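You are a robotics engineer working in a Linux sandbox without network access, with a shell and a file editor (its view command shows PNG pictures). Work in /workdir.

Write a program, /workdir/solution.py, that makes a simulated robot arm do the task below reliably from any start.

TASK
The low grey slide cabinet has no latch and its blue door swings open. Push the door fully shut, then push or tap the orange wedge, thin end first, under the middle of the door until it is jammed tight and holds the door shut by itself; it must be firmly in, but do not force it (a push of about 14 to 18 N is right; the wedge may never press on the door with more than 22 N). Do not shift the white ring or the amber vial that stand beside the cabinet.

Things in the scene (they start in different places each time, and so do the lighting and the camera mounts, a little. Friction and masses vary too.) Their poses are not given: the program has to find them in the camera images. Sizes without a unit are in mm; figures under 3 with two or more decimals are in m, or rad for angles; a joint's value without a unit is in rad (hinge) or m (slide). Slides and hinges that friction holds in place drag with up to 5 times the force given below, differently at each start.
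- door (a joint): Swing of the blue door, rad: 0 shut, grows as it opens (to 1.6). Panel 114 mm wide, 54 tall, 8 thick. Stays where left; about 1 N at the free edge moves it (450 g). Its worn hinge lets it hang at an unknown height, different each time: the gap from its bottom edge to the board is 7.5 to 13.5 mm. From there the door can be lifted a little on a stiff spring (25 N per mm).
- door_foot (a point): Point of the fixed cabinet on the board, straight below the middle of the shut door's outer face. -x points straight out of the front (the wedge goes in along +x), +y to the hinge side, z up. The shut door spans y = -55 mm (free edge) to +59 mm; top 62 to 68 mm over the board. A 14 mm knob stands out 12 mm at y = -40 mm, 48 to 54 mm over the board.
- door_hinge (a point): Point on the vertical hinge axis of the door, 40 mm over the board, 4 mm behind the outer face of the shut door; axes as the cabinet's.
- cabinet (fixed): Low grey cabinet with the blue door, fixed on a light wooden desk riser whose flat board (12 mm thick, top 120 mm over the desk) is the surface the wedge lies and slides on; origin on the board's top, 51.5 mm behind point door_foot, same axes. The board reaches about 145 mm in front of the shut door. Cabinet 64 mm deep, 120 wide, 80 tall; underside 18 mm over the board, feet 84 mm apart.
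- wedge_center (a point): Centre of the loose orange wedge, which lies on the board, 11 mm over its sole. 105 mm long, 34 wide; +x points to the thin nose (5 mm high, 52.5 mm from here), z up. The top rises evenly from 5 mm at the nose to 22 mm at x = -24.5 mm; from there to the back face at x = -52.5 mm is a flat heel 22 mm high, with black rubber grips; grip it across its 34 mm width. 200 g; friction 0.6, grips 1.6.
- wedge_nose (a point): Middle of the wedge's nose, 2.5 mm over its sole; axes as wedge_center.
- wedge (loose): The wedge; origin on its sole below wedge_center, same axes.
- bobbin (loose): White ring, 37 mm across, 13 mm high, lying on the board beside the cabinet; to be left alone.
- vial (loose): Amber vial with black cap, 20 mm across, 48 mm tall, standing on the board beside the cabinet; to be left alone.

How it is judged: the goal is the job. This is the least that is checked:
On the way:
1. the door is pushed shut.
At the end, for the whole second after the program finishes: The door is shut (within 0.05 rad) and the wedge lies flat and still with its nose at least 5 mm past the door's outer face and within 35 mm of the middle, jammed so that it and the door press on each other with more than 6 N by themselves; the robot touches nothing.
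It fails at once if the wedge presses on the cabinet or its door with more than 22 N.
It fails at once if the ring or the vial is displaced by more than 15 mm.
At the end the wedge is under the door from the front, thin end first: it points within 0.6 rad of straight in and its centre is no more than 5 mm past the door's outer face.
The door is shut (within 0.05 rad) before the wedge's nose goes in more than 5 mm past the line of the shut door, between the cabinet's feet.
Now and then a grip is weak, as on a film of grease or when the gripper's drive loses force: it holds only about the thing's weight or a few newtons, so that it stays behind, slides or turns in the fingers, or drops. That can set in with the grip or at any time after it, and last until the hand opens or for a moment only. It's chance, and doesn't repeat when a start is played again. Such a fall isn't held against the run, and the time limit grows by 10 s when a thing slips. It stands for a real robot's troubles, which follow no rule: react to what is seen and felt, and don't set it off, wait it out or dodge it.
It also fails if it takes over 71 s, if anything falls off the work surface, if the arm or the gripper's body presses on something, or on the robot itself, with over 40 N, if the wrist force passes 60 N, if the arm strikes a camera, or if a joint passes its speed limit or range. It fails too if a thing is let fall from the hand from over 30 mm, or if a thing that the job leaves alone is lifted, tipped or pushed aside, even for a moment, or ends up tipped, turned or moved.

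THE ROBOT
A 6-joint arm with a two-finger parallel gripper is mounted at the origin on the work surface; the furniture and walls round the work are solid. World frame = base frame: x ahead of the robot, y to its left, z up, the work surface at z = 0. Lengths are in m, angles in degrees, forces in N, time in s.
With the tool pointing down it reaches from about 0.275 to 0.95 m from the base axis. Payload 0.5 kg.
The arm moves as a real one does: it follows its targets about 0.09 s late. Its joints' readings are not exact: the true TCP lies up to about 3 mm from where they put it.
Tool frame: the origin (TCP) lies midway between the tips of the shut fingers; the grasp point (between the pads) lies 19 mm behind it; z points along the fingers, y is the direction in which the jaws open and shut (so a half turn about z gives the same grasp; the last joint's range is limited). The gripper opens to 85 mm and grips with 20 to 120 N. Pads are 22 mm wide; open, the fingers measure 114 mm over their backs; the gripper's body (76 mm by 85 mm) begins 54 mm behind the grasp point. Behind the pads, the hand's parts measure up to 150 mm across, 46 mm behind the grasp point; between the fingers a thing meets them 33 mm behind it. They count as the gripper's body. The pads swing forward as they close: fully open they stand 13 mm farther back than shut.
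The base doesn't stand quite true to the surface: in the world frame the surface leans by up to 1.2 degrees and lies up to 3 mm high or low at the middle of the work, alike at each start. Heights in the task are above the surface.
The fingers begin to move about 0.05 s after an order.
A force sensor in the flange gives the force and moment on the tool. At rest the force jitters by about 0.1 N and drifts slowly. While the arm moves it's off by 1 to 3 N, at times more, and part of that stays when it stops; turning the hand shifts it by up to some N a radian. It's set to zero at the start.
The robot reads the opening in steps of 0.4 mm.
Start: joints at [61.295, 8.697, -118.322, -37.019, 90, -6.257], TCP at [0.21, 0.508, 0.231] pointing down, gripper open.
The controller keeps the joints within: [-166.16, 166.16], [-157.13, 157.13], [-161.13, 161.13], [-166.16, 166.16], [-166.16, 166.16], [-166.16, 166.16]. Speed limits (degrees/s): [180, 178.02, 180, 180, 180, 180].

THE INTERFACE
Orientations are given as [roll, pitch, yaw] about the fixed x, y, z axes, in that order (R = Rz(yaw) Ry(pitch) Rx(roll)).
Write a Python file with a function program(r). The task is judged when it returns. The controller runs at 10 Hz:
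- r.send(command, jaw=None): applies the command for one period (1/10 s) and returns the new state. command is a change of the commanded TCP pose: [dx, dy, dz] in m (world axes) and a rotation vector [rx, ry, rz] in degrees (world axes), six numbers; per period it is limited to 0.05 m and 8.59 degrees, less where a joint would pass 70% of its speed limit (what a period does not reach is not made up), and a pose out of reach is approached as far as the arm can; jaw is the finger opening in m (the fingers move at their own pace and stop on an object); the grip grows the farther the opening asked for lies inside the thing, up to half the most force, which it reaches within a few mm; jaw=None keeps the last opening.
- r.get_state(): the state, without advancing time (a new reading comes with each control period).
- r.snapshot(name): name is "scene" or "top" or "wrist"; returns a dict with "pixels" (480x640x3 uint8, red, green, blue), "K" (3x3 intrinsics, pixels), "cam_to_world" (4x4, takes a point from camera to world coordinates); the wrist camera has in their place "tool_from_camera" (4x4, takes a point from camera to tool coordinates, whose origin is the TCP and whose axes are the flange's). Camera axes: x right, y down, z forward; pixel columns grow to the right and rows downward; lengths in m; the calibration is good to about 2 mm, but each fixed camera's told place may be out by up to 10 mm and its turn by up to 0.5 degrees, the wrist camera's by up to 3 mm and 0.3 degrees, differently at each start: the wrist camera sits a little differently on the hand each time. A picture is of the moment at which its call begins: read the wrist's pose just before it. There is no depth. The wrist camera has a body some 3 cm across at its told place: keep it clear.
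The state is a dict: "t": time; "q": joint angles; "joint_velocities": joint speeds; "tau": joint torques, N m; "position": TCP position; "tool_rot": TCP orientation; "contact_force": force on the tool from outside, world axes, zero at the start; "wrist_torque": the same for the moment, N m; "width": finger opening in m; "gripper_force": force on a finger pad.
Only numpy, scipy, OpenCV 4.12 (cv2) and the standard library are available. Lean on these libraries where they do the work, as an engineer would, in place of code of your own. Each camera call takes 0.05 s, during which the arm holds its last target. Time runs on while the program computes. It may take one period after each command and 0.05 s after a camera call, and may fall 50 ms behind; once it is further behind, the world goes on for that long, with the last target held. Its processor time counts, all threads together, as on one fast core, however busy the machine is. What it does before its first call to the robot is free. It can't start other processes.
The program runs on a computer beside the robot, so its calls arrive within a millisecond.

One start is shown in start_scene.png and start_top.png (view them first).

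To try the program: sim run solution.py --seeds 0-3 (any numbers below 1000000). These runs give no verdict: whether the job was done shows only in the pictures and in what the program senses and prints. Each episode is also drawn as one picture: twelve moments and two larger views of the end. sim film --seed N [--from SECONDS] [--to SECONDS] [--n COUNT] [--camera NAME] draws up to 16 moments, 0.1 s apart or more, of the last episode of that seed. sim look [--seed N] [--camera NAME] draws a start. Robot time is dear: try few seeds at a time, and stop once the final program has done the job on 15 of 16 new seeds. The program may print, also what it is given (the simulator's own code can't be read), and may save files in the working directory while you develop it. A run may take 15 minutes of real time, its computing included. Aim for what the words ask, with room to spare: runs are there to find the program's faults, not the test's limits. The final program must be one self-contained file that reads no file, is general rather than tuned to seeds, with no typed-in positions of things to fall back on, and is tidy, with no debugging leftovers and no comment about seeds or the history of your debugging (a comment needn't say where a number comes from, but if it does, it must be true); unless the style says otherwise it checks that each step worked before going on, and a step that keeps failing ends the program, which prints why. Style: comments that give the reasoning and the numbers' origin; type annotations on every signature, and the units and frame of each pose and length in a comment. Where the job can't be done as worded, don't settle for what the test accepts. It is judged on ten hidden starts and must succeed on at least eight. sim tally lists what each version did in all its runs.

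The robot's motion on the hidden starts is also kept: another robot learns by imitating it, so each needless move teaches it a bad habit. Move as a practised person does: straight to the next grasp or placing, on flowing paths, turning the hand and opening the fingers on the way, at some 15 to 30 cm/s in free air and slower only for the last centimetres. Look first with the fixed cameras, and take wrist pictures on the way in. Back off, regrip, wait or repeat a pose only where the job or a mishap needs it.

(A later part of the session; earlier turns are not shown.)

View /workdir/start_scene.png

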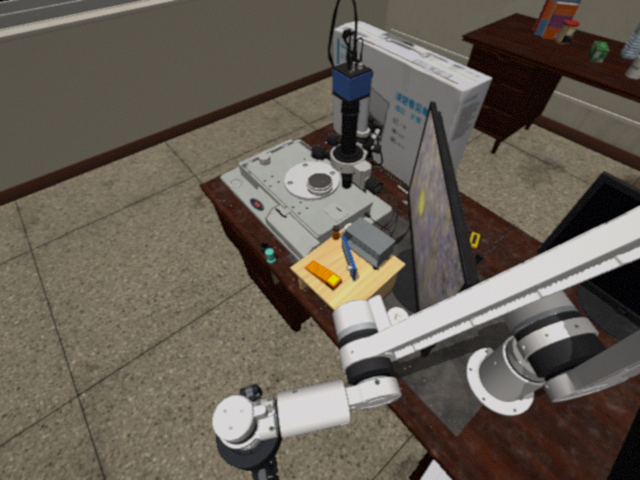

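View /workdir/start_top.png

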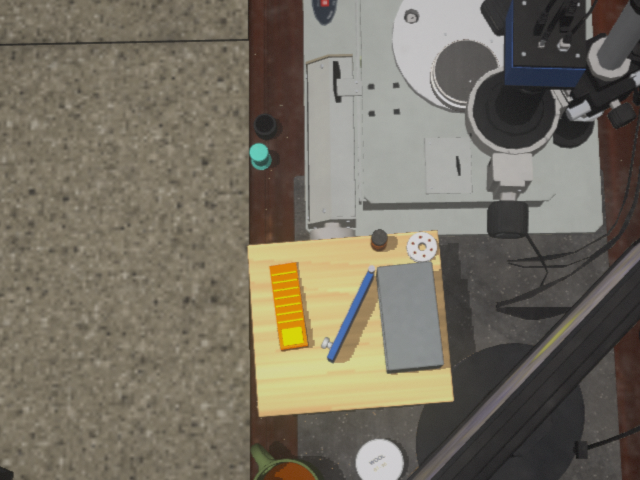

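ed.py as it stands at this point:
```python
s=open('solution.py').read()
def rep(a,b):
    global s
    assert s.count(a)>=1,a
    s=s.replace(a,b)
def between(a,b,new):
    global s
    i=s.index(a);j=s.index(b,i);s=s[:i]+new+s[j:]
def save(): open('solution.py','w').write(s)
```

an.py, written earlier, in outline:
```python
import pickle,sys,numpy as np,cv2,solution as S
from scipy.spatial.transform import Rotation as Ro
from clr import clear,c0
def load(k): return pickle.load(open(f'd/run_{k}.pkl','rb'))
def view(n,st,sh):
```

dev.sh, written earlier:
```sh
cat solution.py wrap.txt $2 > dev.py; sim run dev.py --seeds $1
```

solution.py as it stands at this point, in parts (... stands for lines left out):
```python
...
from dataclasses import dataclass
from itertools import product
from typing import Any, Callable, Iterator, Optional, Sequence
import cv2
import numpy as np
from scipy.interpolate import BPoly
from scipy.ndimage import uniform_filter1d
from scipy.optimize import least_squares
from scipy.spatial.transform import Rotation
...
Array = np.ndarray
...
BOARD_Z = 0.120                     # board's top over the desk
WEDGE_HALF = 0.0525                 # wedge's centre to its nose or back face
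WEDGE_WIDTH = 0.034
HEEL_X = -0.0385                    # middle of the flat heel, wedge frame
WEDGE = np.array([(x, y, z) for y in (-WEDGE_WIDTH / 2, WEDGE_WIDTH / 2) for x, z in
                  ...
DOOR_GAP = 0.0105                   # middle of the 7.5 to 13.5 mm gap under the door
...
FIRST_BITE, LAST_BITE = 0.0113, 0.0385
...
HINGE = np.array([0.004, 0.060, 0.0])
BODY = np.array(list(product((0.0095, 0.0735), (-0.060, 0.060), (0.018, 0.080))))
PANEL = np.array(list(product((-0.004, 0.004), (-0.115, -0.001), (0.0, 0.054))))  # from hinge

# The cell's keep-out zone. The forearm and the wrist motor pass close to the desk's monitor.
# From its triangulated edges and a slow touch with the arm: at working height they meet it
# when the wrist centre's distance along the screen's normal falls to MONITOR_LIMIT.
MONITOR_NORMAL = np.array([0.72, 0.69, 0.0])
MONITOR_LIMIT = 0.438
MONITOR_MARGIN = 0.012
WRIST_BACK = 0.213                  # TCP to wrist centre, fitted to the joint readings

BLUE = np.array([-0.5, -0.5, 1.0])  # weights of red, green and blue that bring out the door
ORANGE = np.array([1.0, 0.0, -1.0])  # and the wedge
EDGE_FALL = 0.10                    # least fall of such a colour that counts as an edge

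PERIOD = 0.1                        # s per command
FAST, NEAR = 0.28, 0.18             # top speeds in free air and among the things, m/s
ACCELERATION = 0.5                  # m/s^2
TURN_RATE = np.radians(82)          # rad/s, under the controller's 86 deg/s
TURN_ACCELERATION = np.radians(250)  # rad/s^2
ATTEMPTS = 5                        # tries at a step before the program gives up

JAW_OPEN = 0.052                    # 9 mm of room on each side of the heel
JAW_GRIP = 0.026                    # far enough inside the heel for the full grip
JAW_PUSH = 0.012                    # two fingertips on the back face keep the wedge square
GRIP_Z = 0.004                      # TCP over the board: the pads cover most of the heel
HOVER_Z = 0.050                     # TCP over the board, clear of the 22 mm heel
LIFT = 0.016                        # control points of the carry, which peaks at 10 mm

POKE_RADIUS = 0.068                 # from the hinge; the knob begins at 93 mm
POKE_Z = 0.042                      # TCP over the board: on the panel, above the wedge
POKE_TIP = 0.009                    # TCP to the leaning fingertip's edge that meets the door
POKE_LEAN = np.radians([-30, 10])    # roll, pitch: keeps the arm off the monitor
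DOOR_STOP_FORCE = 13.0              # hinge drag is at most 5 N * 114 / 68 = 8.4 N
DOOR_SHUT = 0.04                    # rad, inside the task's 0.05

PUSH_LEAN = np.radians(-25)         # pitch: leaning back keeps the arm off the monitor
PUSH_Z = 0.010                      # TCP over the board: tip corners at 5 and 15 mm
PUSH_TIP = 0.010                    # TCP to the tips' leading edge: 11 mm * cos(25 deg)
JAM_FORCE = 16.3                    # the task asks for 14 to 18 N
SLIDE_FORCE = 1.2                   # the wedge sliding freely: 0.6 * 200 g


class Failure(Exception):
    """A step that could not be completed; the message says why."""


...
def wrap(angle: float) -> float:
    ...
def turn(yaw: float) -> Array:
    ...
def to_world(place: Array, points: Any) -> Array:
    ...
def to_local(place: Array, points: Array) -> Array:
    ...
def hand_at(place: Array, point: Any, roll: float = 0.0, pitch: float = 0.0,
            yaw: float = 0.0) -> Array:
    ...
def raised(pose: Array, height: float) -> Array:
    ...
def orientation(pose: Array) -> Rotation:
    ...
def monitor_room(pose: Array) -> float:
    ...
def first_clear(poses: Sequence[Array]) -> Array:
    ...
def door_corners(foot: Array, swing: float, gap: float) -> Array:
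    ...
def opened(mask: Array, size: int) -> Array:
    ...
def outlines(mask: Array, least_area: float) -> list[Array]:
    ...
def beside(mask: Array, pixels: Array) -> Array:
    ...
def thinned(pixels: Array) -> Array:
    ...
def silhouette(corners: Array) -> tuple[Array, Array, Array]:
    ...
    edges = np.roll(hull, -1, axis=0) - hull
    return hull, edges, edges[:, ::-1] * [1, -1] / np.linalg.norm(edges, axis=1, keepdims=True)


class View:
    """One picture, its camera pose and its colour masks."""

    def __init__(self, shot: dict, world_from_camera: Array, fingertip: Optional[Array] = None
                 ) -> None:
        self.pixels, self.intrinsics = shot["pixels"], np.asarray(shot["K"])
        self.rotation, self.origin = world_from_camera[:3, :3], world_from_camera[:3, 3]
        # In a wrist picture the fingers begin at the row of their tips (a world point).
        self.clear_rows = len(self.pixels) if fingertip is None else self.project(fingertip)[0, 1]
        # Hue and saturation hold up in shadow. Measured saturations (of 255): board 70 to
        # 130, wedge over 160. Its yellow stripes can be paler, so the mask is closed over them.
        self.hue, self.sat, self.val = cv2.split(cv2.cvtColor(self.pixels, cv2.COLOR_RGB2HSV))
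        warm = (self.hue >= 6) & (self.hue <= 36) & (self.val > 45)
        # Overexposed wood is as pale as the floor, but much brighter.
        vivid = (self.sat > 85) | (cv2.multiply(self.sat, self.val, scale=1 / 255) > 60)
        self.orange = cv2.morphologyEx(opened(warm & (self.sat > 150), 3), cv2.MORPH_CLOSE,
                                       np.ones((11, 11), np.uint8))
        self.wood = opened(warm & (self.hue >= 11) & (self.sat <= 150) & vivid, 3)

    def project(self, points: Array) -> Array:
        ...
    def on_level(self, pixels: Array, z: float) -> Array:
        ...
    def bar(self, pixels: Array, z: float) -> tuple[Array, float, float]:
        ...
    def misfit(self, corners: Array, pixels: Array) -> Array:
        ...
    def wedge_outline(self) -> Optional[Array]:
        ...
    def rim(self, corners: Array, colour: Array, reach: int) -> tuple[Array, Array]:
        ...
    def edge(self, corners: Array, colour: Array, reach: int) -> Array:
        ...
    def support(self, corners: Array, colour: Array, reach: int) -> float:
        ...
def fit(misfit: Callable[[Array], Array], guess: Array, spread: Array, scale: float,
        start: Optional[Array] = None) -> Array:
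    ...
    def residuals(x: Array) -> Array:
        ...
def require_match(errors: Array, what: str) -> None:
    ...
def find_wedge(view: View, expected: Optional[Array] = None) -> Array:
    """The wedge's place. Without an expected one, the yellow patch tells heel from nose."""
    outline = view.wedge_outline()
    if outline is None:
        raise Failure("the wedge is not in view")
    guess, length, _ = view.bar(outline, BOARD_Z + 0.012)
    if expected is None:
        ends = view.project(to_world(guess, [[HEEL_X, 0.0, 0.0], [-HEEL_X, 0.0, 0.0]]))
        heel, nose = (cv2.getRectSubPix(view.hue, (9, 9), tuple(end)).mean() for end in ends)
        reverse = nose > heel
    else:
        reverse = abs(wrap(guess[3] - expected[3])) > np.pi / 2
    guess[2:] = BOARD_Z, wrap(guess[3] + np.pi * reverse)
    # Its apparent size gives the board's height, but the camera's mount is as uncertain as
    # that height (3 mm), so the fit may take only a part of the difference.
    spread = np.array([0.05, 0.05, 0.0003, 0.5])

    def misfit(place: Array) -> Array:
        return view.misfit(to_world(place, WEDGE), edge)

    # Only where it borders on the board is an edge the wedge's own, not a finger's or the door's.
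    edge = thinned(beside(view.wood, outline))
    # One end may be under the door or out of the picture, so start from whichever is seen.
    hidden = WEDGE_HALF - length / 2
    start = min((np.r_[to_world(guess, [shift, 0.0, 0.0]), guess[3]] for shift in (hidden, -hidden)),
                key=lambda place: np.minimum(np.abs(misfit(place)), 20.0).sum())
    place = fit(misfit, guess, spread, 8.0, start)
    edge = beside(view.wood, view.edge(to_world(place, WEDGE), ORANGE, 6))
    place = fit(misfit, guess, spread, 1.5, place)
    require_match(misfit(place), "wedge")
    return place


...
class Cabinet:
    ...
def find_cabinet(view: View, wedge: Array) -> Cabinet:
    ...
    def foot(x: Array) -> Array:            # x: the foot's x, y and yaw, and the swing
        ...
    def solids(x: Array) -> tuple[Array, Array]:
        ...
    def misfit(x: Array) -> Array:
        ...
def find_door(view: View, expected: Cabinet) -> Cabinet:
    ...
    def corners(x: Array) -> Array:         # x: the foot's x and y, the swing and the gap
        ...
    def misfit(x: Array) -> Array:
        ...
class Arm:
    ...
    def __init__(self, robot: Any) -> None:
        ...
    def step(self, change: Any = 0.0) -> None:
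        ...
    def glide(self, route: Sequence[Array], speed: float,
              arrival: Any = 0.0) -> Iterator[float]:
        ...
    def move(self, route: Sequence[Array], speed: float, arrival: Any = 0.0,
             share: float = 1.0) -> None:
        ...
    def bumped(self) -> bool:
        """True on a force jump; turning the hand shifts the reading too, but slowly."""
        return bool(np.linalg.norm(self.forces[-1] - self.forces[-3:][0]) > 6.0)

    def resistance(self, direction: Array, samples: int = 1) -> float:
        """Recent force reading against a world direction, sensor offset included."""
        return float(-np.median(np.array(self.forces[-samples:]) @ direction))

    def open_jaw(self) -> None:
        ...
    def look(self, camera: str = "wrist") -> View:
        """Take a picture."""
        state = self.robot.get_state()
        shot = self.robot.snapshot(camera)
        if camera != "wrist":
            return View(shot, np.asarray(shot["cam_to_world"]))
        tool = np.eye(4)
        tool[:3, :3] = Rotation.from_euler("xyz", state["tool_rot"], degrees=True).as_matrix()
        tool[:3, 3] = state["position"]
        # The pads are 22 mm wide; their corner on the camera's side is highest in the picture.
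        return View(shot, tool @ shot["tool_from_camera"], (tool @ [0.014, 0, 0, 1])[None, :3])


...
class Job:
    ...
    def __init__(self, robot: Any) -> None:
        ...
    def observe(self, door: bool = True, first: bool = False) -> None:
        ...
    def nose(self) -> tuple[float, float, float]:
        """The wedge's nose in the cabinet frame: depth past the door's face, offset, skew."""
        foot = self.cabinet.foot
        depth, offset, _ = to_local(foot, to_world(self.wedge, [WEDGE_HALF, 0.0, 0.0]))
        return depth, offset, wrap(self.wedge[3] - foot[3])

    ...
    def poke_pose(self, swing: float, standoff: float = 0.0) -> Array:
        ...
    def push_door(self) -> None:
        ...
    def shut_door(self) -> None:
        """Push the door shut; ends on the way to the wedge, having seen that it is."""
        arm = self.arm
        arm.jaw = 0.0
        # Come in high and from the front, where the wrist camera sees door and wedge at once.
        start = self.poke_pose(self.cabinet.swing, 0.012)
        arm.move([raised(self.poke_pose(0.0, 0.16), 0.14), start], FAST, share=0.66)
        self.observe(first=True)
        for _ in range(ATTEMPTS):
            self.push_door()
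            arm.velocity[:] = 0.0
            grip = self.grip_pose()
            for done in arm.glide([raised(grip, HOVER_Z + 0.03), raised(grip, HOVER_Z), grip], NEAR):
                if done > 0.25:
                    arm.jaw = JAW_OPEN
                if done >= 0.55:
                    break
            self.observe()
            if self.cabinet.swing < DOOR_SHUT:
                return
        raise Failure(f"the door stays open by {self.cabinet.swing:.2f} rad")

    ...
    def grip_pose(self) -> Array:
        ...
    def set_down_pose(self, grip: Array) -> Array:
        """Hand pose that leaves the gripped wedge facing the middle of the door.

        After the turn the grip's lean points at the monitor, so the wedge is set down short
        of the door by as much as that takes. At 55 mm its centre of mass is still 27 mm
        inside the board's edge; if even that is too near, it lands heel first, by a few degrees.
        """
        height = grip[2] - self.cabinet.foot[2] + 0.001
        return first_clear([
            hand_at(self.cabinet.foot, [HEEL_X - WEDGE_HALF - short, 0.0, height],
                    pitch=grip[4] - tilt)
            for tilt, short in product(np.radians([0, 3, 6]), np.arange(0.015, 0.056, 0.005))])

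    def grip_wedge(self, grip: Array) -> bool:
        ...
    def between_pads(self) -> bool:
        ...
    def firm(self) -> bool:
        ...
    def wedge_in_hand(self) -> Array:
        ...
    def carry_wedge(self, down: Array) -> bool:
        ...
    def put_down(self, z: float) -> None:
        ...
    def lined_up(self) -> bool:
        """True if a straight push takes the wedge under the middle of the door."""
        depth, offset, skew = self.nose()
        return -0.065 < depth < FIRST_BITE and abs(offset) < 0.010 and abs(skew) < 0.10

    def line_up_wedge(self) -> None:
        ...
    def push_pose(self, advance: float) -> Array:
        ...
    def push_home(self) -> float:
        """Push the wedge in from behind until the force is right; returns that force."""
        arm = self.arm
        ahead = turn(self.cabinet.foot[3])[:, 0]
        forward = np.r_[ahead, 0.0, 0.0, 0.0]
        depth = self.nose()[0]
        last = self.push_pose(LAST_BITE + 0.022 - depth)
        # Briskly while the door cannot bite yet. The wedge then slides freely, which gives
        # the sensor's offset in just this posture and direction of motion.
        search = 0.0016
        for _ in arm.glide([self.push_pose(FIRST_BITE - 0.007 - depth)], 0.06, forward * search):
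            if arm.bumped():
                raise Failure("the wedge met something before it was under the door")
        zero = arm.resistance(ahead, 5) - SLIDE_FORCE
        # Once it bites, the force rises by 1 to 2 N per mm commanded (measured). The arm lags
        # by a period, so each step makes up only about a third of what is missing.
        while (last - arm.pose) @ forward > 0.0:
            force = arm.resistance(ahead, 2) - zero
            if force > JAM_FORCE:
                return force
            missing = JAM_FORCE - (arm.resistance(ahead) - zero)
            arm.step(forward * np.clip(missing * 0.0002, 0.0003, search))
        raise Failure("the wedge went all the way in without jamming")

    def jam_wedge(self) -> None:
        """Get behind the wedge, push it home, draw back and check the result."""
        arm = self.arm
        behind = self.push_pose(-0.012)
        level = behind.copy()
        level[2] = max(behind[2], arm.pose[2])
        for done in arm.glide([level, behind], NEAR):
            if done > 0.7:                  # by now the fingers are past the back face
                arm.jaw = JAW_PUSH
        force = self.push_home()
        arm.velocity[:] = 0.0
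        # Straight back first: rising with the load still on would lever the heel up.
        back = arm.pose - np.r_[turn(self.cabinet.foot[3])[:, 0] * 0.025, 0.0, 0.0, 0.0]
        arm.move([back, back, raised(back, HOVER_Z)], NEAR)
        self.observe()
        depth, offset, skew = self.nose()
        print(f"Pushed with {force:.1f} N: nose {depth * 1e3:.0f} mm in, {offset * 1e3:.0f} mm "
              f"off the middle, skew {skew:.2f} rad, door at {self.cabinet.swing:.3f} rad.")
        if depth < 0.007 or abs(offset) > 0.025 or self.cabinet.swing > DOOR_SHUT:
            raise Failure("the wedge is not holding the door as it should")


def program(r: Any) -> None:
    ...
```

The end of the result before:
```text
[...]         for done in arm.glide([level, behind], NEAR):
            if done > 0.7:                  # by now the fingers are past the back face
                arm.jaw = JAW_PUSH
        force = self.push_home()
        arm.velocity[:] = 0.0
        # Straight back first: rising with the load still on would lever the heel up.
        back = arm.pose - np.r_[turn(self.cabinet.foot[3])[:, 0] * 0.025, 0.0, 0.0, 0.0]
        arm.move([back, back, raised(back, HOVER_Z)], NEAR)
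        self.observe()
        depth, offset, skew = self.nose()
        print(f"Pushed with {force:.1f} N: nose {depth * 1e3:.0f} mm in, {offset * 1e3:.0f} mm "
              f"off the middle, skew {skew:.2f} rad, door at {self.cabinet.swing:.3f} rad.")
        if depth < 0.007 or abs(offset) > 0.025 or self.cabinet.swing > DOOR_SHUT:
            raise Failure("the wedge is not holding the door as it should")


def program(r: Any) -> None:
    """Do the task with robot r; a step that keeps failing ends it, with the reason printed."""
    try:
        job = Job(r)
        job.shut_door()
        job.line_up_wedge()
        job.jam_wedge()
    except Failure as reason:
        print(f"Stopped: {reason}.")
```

```bash
cd /workdir; python3 an.py 4 "carry_wedge open_jaw" | tail -6; python3 - <<'E'
from ed import *
between("        last = self.push_pose(","        # Once it bites",'''        # Beyond the last bite, 26 mm allow for the give of contacts and arm and the camera's error.
        last = self.push_pose(LAST_BITE + 0.026 - depth)
        search = 0.0016                     # m per period while feeling for the bite
        # Go briskly while the door cannot bite yet. The wedge then slides freely, which gives
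        # the sensor's offset in just this posture and direction of motion; should it meet
        # something early, the reading from before the push limits that offset.
        untouched = arm.resistance(ahead, 3)
        for _ in arm.glide([self.push_pose(FIRST_BITE - 0.007 - depth)], 0.06, forward * search):
            if arm.resistance(ahead) - untouched > JOLT:
                break
        zero = min(arm.resistance(ahead, 5) - SLIDE_FORCE, untouched + 1.0)
''')
rep("self.forces[-3:][0]) > 6.0)","self.forces[-3:][0]) > JOLT)")
rep("ATTEMPTS = 5 ","JOLT = 6.0                          # N: a contact; in motion the sensor is off by 1 to 3 N\nATTEMPTS = 5 ")
rep('''        return -0.065 < depth < FIRST_BITE and abs(offset) < 0.010 and abs(skew) < 0.10''','''        # The feet are 84 mm apart, so 12 mm of offset leave room for the camera's error.
        return -0.075 < depth < FIRST_BITE and abs(offset) < 0.012 and abs(skew) < 0.10''')
rep('''            for tilt, short in product(np.radians([0, 3, 6]), np.arange(0.015, 0.056, 0.005))])''','''            for tilt, short in product(np.radians(range(0, 13, 3)), np.arange(15, 56, 5) / 1000)])''')
rep('''        inside the board's edge; if even that is too near, it lands heel first, by a few degrees.
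        """
        height = grip[2] - self.cabinet.foot[2] + 0.001
''','''        inside the board's edge; if even that is too near, the hand gives up some of its lean
        and the wedge lands heel first.
        """
        height = grip[2] - self.cabinet.foot[2] + 0.001     # 1 mm for the pads' forward swing
''')
between("        # Hue and saturation hold","        self.hue, self.sat",'''        # Hue and saturation hold up in shadow. In sample pictures the board's saturation stayed
        # under about 130 of 255 and the wedge's orange was well over that. Glare can make its
        # yellow stripes paler, so the mask is closed over them.
''')
rep("        # The pads are 22 mm wide; their corner on the camera's side is highest in the picture.\n","        # The fingers reach up the picture as far as the pads' corner, 11 mm along the tool's x;\n        # 3 mm more allow for the camera's mount.\n")
rep('''    def __init__(self, shot: dict, world_from_camera: Array, fingertip: Optional[Array] = None
                 ) -> None:''','''    def __init__(self, shot: dict, world_from_camera: Array,
                 fingertip: Optional[Array] = None) -> None:''')
rep("LIFT = 0.016                        # control points of the carry, which peaks at 10 mm","LIFT = 0.016                        # the carry's control points; the wedge rises about 1 cm")
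rep("POKE_LEAN = np.radians([-30, 10])    #","POKE_LEAN = np.radians([-30, 10])   #")
rep("DOOR_STOP_FORCE = 13.0              # hinge","DOOR_STOP_FORCE = 13.0              # N; hinge")
rep("JAM_FORCE = 16.3                    # the task asks for 14 to 18 N","JAM_FORCE = 16.3                    # N; the last step adds up to 1 N, within the task's 14 to 18")
rep("SLIDE_FORCE = 1.2                   # the wedge","SLIDE_FORCE = 1.2                   # N; the wedge")
rep("JAW_OPEN = 0.052 ","# Finger openings and heights for carrying the wedge, m.\nJAW_OPEN = 0.052 ")
rep("POKE_RADIUS = 0.068 ","# Pushing the door; lengths in m.\nPOKE_RADIUS = 0.068 ")
rep("PUSH_LEAN = np.radians(-25) ","# Pushing the wedge; lengths in m.\nPUSH_LEAN = np.radians(-25) ")
rep("MONITOR_NORMAL = np.array([0.72, 0.69, 0.0])\nMONITOR_LIMIT = 0.438\nMONITOR_MARGIN = 0.012\n","MONITOR_NORMAL = np.array([0.72, 0.69, 0.0])    # world frame\nMONITOR_LIMIT = 0.438               # m from the base axis\nMONITOR_MARGIN = 0.012              # m of room to keep\n")
rep("would lever the heel up","could lever the heel up")
rep('''            for done in arm.glide([raised(grip, HOVER_Z + 0.03), raised(grip, HOVER_Z), grip], NEAR):
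                if done > 0.25:
                    arm.jaw = JAW_OPEN
                if done >= 0.55:
''','''            route = [raised(grip, HOVER_Z + 0.03), raised(grip, HOVER_Z), grip]
            for done in arm.glide(route, NEAR):
                if done > 0.25:             # clear of the door
                    arm.jaw = JAW_OPEN
                if done >= 0.55:            # still above the heel, with the door in view
''')
rep("            arm.velocity[:] = 0.0\n","            arm.velocity[:] = 0.0           # the stop has ended that motion\n")
rep('''    start = min((np.r_[to_world(guess, [shift, 0.0, 0.0]), guess[3]] for shift in (hidden, -hidden)),
''','''    start = min((np.r_[to_world(guess, [x, 0.0, 0.0]), guess[3]] for x in (hidden, -hidden)),
''')
rep('''        """Recent force reading against a world direction, sensor offset included."""''','''        """Recent force reading against a world direction, N, sensor offset included."""''')
rep('''depth past the door's face, offset, skew."""''','''depth and offset in m, skew in rad."""''')
save()
E
awk 'length>100' solution.py; python3 -m pyflakes solution.py 2>/dev/null; sim run solution.py --seeds 1000-1007
```

```text
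 8.10 carry_wedge [-142.     1.4   15.7] c  1.5 [  0.   2. 272.] F [ 2.2 -0.8 -1.7] w32.4 g60 [11. 15.]
 8.20 carry_wedge [-143.     1.4   14.5] c  1.1 [  0.   2. 270.] F [ 2.5 -1.5 -1.9] w32.4 g60 [11. 16.]
 8.30 carry_wedge [-143.4    1.1   13. ] c  0.7 [  0.   2. 269.] F [ 1.9 -1.5 -0.6] w32.4 g60 [11. 17.]
 8.40 carry_wedge [-143.5    0.3   10.9] c  0.3 [  0.   2. 269.] F [ 2.8 -1.1 -1.3] w32.4 g60 [11. 17.]
 8.50 open_jaw    [-143.6   -0.     9.9] c  0.0 [  0.   2. 269.] F [ 2.1 -1.4 -0.3] w38.6 g0 [11. 17.]
 8.60 open_jaw    [-143.7    0.     9.7] c  0.0 [  0.   2. 269.] F [ 1.8 -1.1 -0.3] w51.7 g0 [11. 17.]
seed 1000: ran (14.3 s)
  peaks (forces smoothed over 0.04 s; joint_speed as a share of its limit): {'wrist_N': 17.92, 'joint_speed': 0.41}
  printed:
    Pushed with 16.4 N: nose 20 mm in, -3 mm off the middle, skew 0.01 rad, door at -0.002 rad.
seed 1001: ran (14.8 s)
  peaks (forces smoothed over 0.04 s; joint_speed as a share of its limit): {'wrist_N': 17.5, 'joint_speed': 0.46}
  printed:
    Pushed with 17.3 N: nose 18 mm in, 3 mm off the middle, skew 0.01 rad, door at -0.011 rad.
seed 1002: ran (14.26 s, 0.06 s of it while the program computed)
  peaks (forces smoothed over 0.04 s; joint_speed as a share of its limit): {'wrist_N': 16.15, 'joint_speed': 0.43}
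  printed:
    Pushed with 17.2 N: nose 19 mm in, -2 mm off the middle, skew 0.01 rad, door at 0.019 rad.
seed 1003: ran (15.9 s)
  peaks (forces smoothed over 0.04 s; joint_speed as a share of its limit): {'wrist_N': 16.91, 'joint_speed': 0.46}
  printed:
    Pushed with 17.3 N: nose 31 mm in, -6 mm off the middle, skew 0.02 rad, door at 0.004 rad.
seed 1004: ran (16.04 s, 0.14 s of it while the program computed)
  peaks (forces smoothed over 0.04 s; joint_speed as a share of its limit): {'wrist_N': 16.87, 'joint_speed': 0.42}
  printed:
    Pushed with 17.3 N: nose 34 mm in, -4 mm off the middle, skew 0.02 rad, door at -0.008 rad.
seed 1005: ran (15.0 s)
  peaks (forces smoothed over 0.04 s; joint_speed as a share of its limit): {'wrist_N': 16.95, 'joint_speed': 0.43}
  printed:
    Pushed with 17.0 N: nose 36 mm in, -1 mm off the middle, skew 0.02 rad, door at 0.008 rad.
seed 1006: ran (16.9 s)
  peaks (forces smoothed over 0.04 s; joint_speed as a share of its limit): {'wrist_N': 16.37, 'joint_speed': 0.43}
  printed:
    The wedge is slipping; setting it down to look again.
    Pushed with 16.7 N: nose 24 mm in, -2 mm off the middle, skew 0.01 rad, door at 0.018 rad.
seed 1007: ran (15.3 s)
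  peaks (forces smoothed over 0.04 s; joint_speed as a share of its limit): {'wrist_N': 15.58, 'joint_speed': 0.44}
  printed:
    Pushed with 16.9 N: nose 31 mm in, -1 mm off the middle, skew 0.01 rad, door at 0.013 rad.
seed 1000 drawn, picture: /workdir/pics/film_65_1000.png
seed 1001 drawn, picture: /workdir/pics/film_65_1001.png
seed 1002 drawn, picture: /workdir/pics/film_65_1002.png
seed 1003 drawn, picture: /workdir/pics/film_65_1003.png
seed 1004 drawn, picture: /workdir/pics/film_65_1004.png
seed 1005 drawn, picture: /workdir/pics/film_65_1005.png
seed 1006 drawn, picture: /workdir/pics/film_65_1006.png
seed 1007 drawn, picture: /workdir/pics/film_65_1007.png
8 run
```

```bash
cd /workdir; python3 -c "
import cv2,numpy as np
ims=[cv2.resize(cv2.imread(f'pics/film_65_{s}.png')[675:],None,fx=.78,fy=.78) for s in range(1000,1008)]
cv2.imwrite('m.png',np.vstack([np.hstack(ims[i:i+2]) for i in range(0,8,2)]))"
```

View /workdir/m.png

View /workdir/pics/film_65_1006.png

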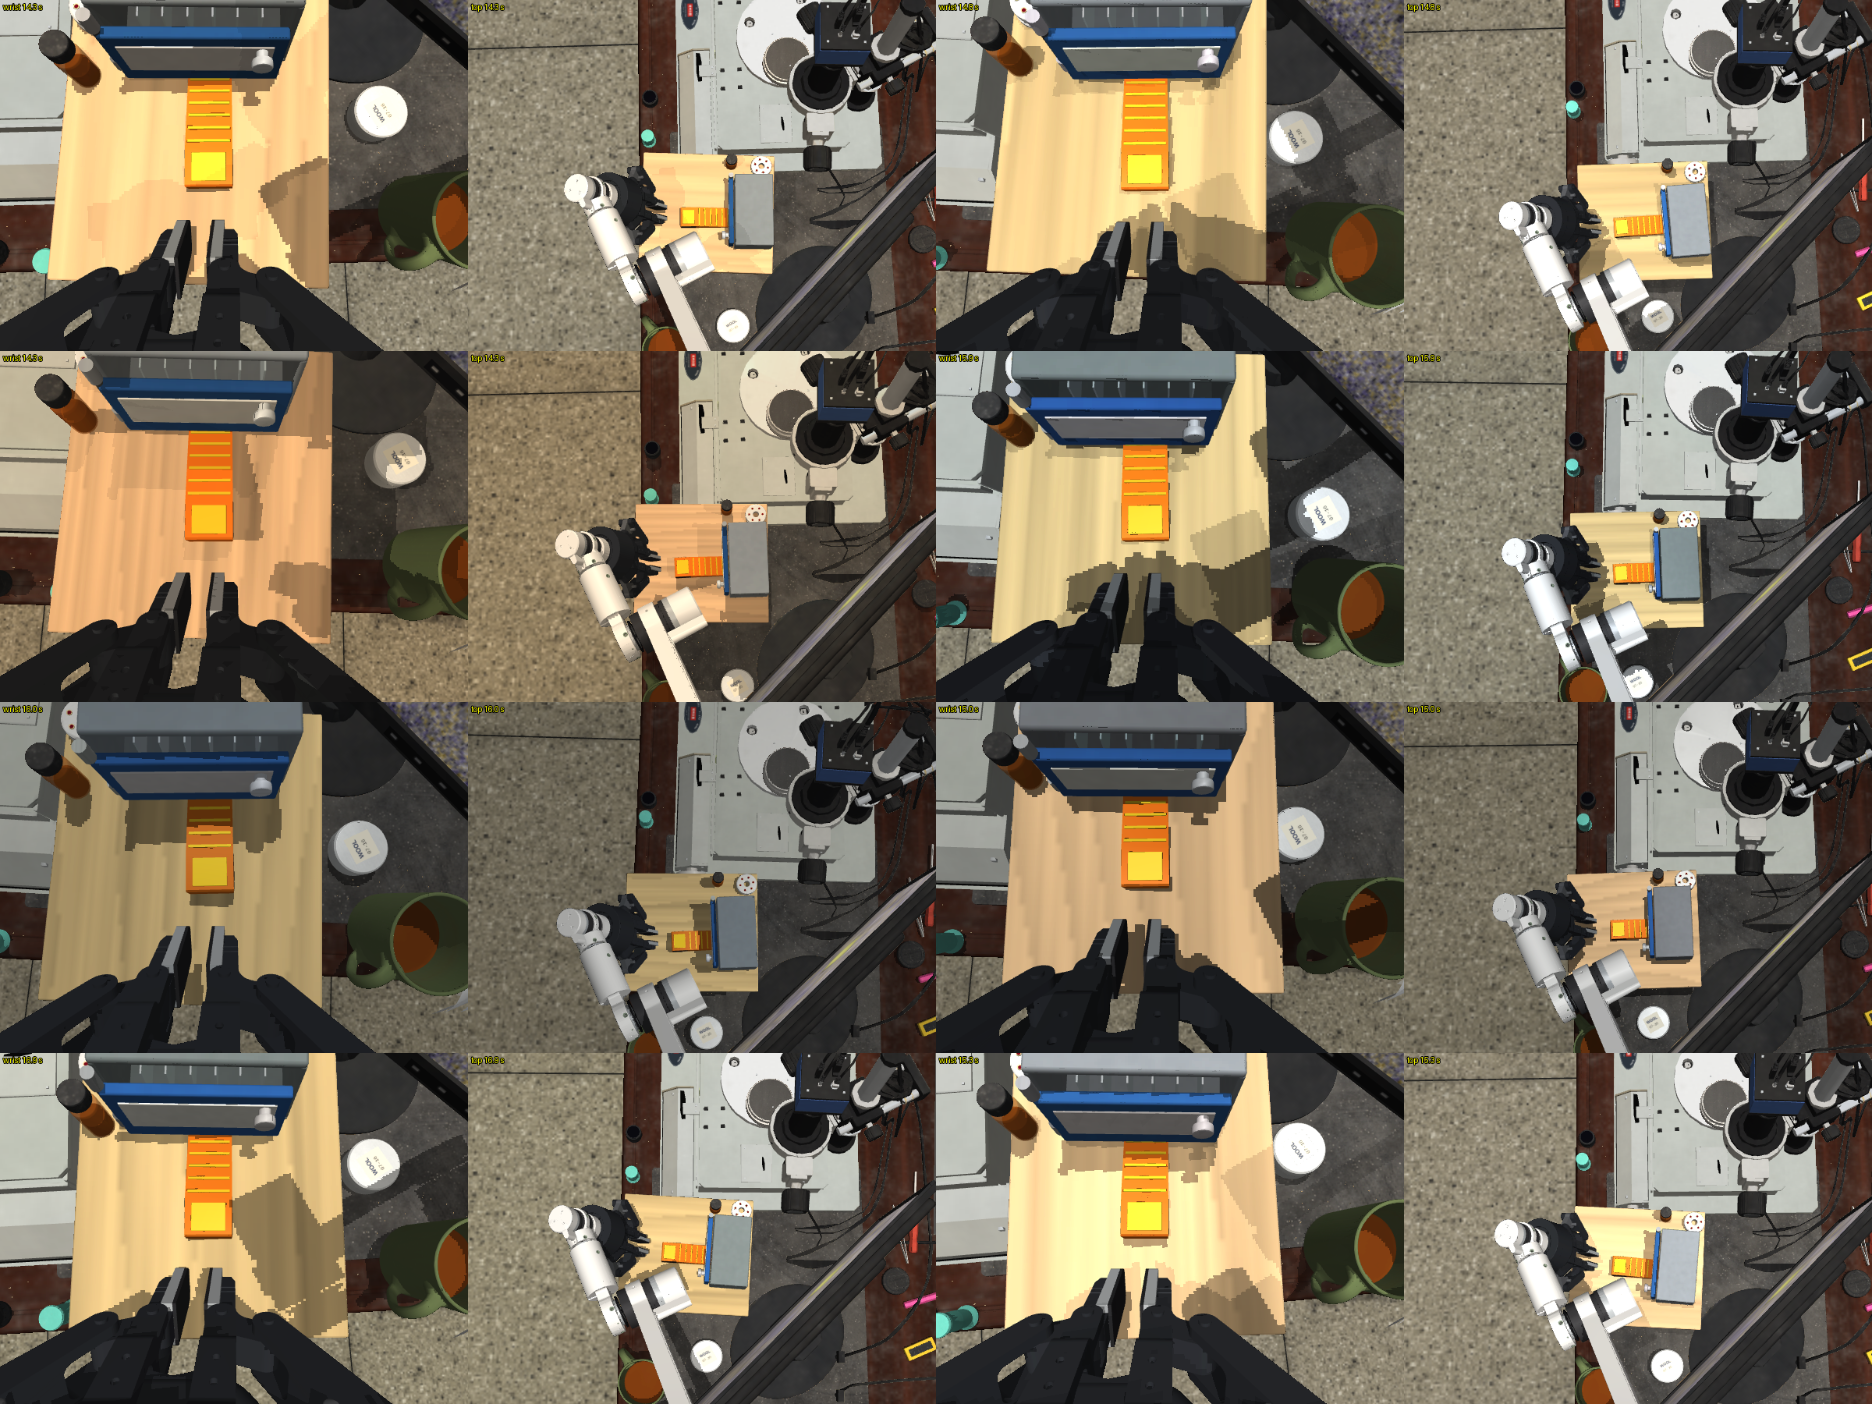

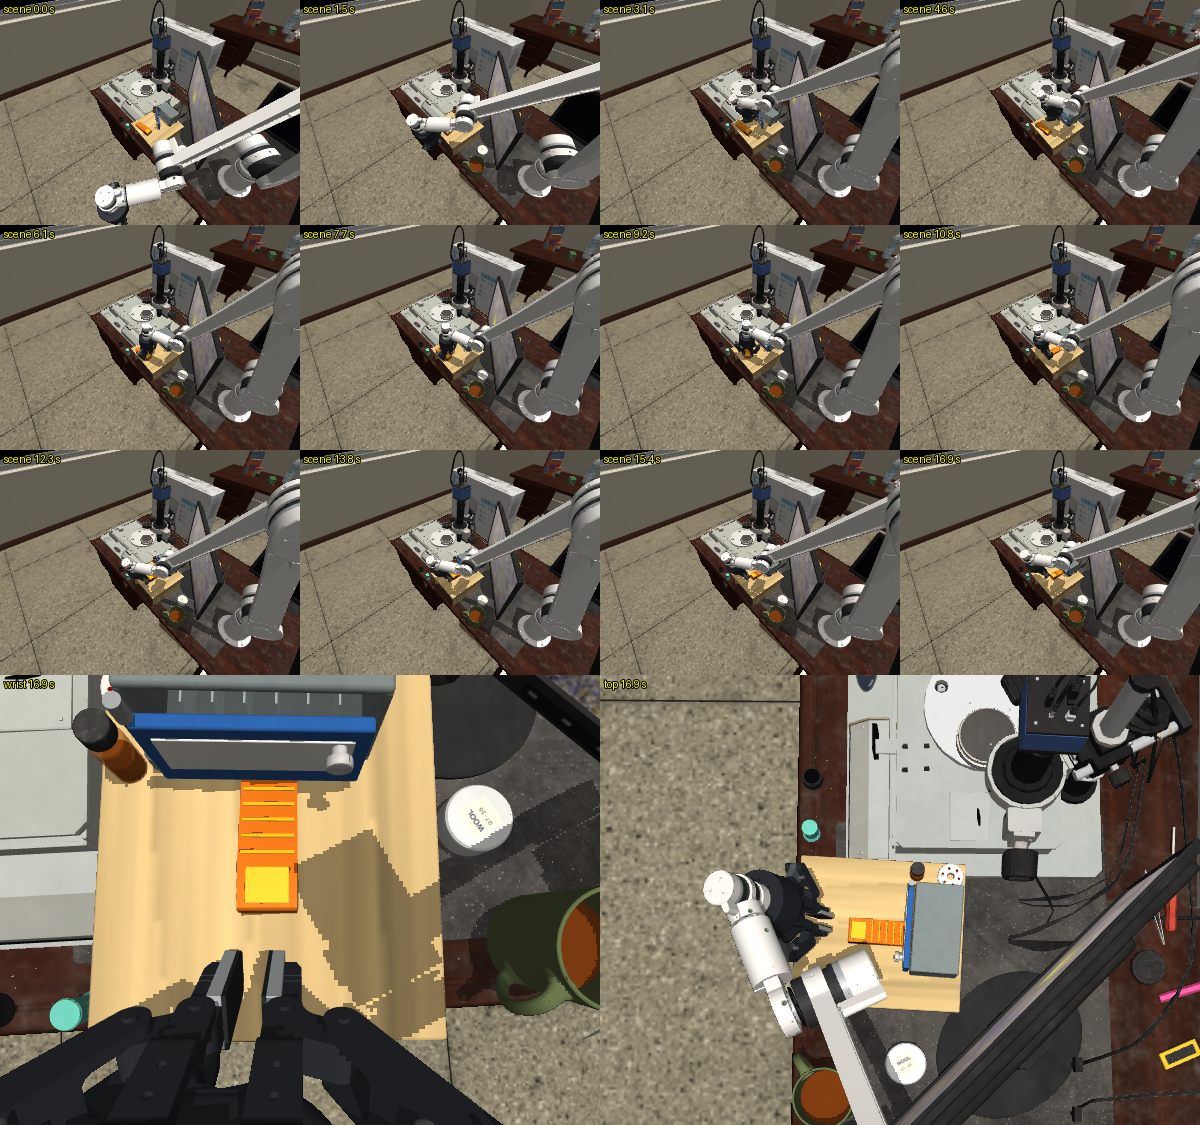

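```bash
cd /workdir; sh dev.sh 1002 | grep -v picture; cat > t8.py <<'E'
from an import *
import glob
def stats(v,w):
    M=np.zeros(v.hue.shape,np.uint8);cv2.fillConvexPoly(M,cv2.convexHull(v.project(S.to_world(w,S.WEDGE)).astype(np.int32)),1)
    I=cv2.erode(M,np.ones((7,7)))>0;O=(cv2.dilate(M,np.ones((25,25)))>cv2.dilate(M,np.ones((9,9))))&(v.val>70)&(v.sat>50)
    return 'wedge S',np.percentile(v.sat[I],[5,50]),'H',np.percentile(v.hue[I],[5,95]),'wood S',np.percentile(v.sat[O],[5,50,95]),'H',np.percentile(v.hue[O],[5,50])
for k in sys.argv[1:]:
    log,shots,fits=load(k)
    for f in fits:
        if f[1]=='wedge': print(k,f[0],*stats(view(*shots[f[0]]),f[2]),round(f[5],3))
E
python3 t8.py 29 20 24; python3 an.py 29
```

View /workdir/m.png

```text
seed 1002: ran (14.2 s)
  peaks (forces smoothed over 0.04 s; joint_speed as a share of its limit): {'wrist_N': 16.42, 'joint_speed': 0.43}
  printed:
    Pushed with 17.2 N: nose 19 mm in, -3 mm off the middle, skew 0.01 rad, door at 0.019 rad.
    log 29
1 run
29 0 wedge S [242. 243.] H [15. 25.] wood S [120. 123. 125.] H [15. 16.] 0.02
29 1 wedge S [191. 207.] H [10. 28.] wood S [ 75.  92. 126.] H [15. 22.] 0.024
29 2 wedge S [202. 215.] H [12. 26.] wood S [112. 121. 136.] H [14. 16.] 0.02
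29 6 wedge S [210. 223.] H [10. 23.] wood S [121. 129. 139.] H [14. 15.] 0.024
29 7 wedge S [ 54. 216.] H [ 12. 107.] wood S [ 52. 113. 133.] H [14. 17.] 0.02
20 0 wedge S [243. 244.] H [14. 28.] wood S [114. 117. 120.] H [20. 21.] 0.02
20 1 wedge S [180. 198.] H [11. 29.] wood S [ 78.  89. 100.] H [23. 24.] 0.012
20 2 wedge S [180. 203.] H [11. 29.] wood S [ 81.  92. 128.] H [18. 24.] 0.024
20 6 wedge S [192. 214.] H [10. 28.] wood S [112. 119. 133.] H [17. 19.] 0.02
20 7 wedge S [ 50. 206.] H [ 11. 133.] wood S [100. 113. 132.] H [17. 21.] 0.032
24 0 wedge S [190. 243.] H [17. 30.] wood S [ 61.  99. 111.] H [19. 22.] 0.02
24 1 wedge S [157. 176.] H [15. 30.] wood S [ 63.  84. 106.] H [19. 23.] 0.028
24 2 wedge S [173. 197.] H [11. 29.] wood S [ 78. 100. 127.] H [16. 20.] 0.024
24 6 wedge S [160. 198.] H [13. 29.] wood S [ 99. 119. 132.] H [16. 17.] 0.02
24 7 wedge S [ 26. 191.] H [ 10. 123.] wood S [ 88. 103. 124.] H [16. 20.] 0.028
0 0.0 wedge [0.504  0.1816 0.12   0.037 ] 0.35 0.02
0 0.0 cabinet [ 0.4815  0.0841  0.12   -1.5495  0.4656  0.0105] 0.57 0.104
1 1.95 wedge [0.496  0.1822 0.1199 0.0044] 1.17 0.024
1 1.95 cabinet [ 0.4718  0.0825  0.1199 -1.5495  0.4967  0.0105] 0.4 0.02
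2 4.8 wedge [0.4952 0.1889 0.1203 0.0271] 0.24 0.02
2 4.8 cabinet [ 0.4703  0.0863  0.1203 -1.5495  0.0215  0.0105] 0.29 0.044
6 8.2 wedge [ 0.4677  0.1543  0.1218 -1.5612] 0.57 0.024
7 12.85 wedge [ 0.4692  0.1239  0.1204 -1.5429] 0.32 0.02
7 12.85 cabinet [ 0.473   0.09    0.1204 -1.5495  0.0191  0.0105] 0.55 0.04
```

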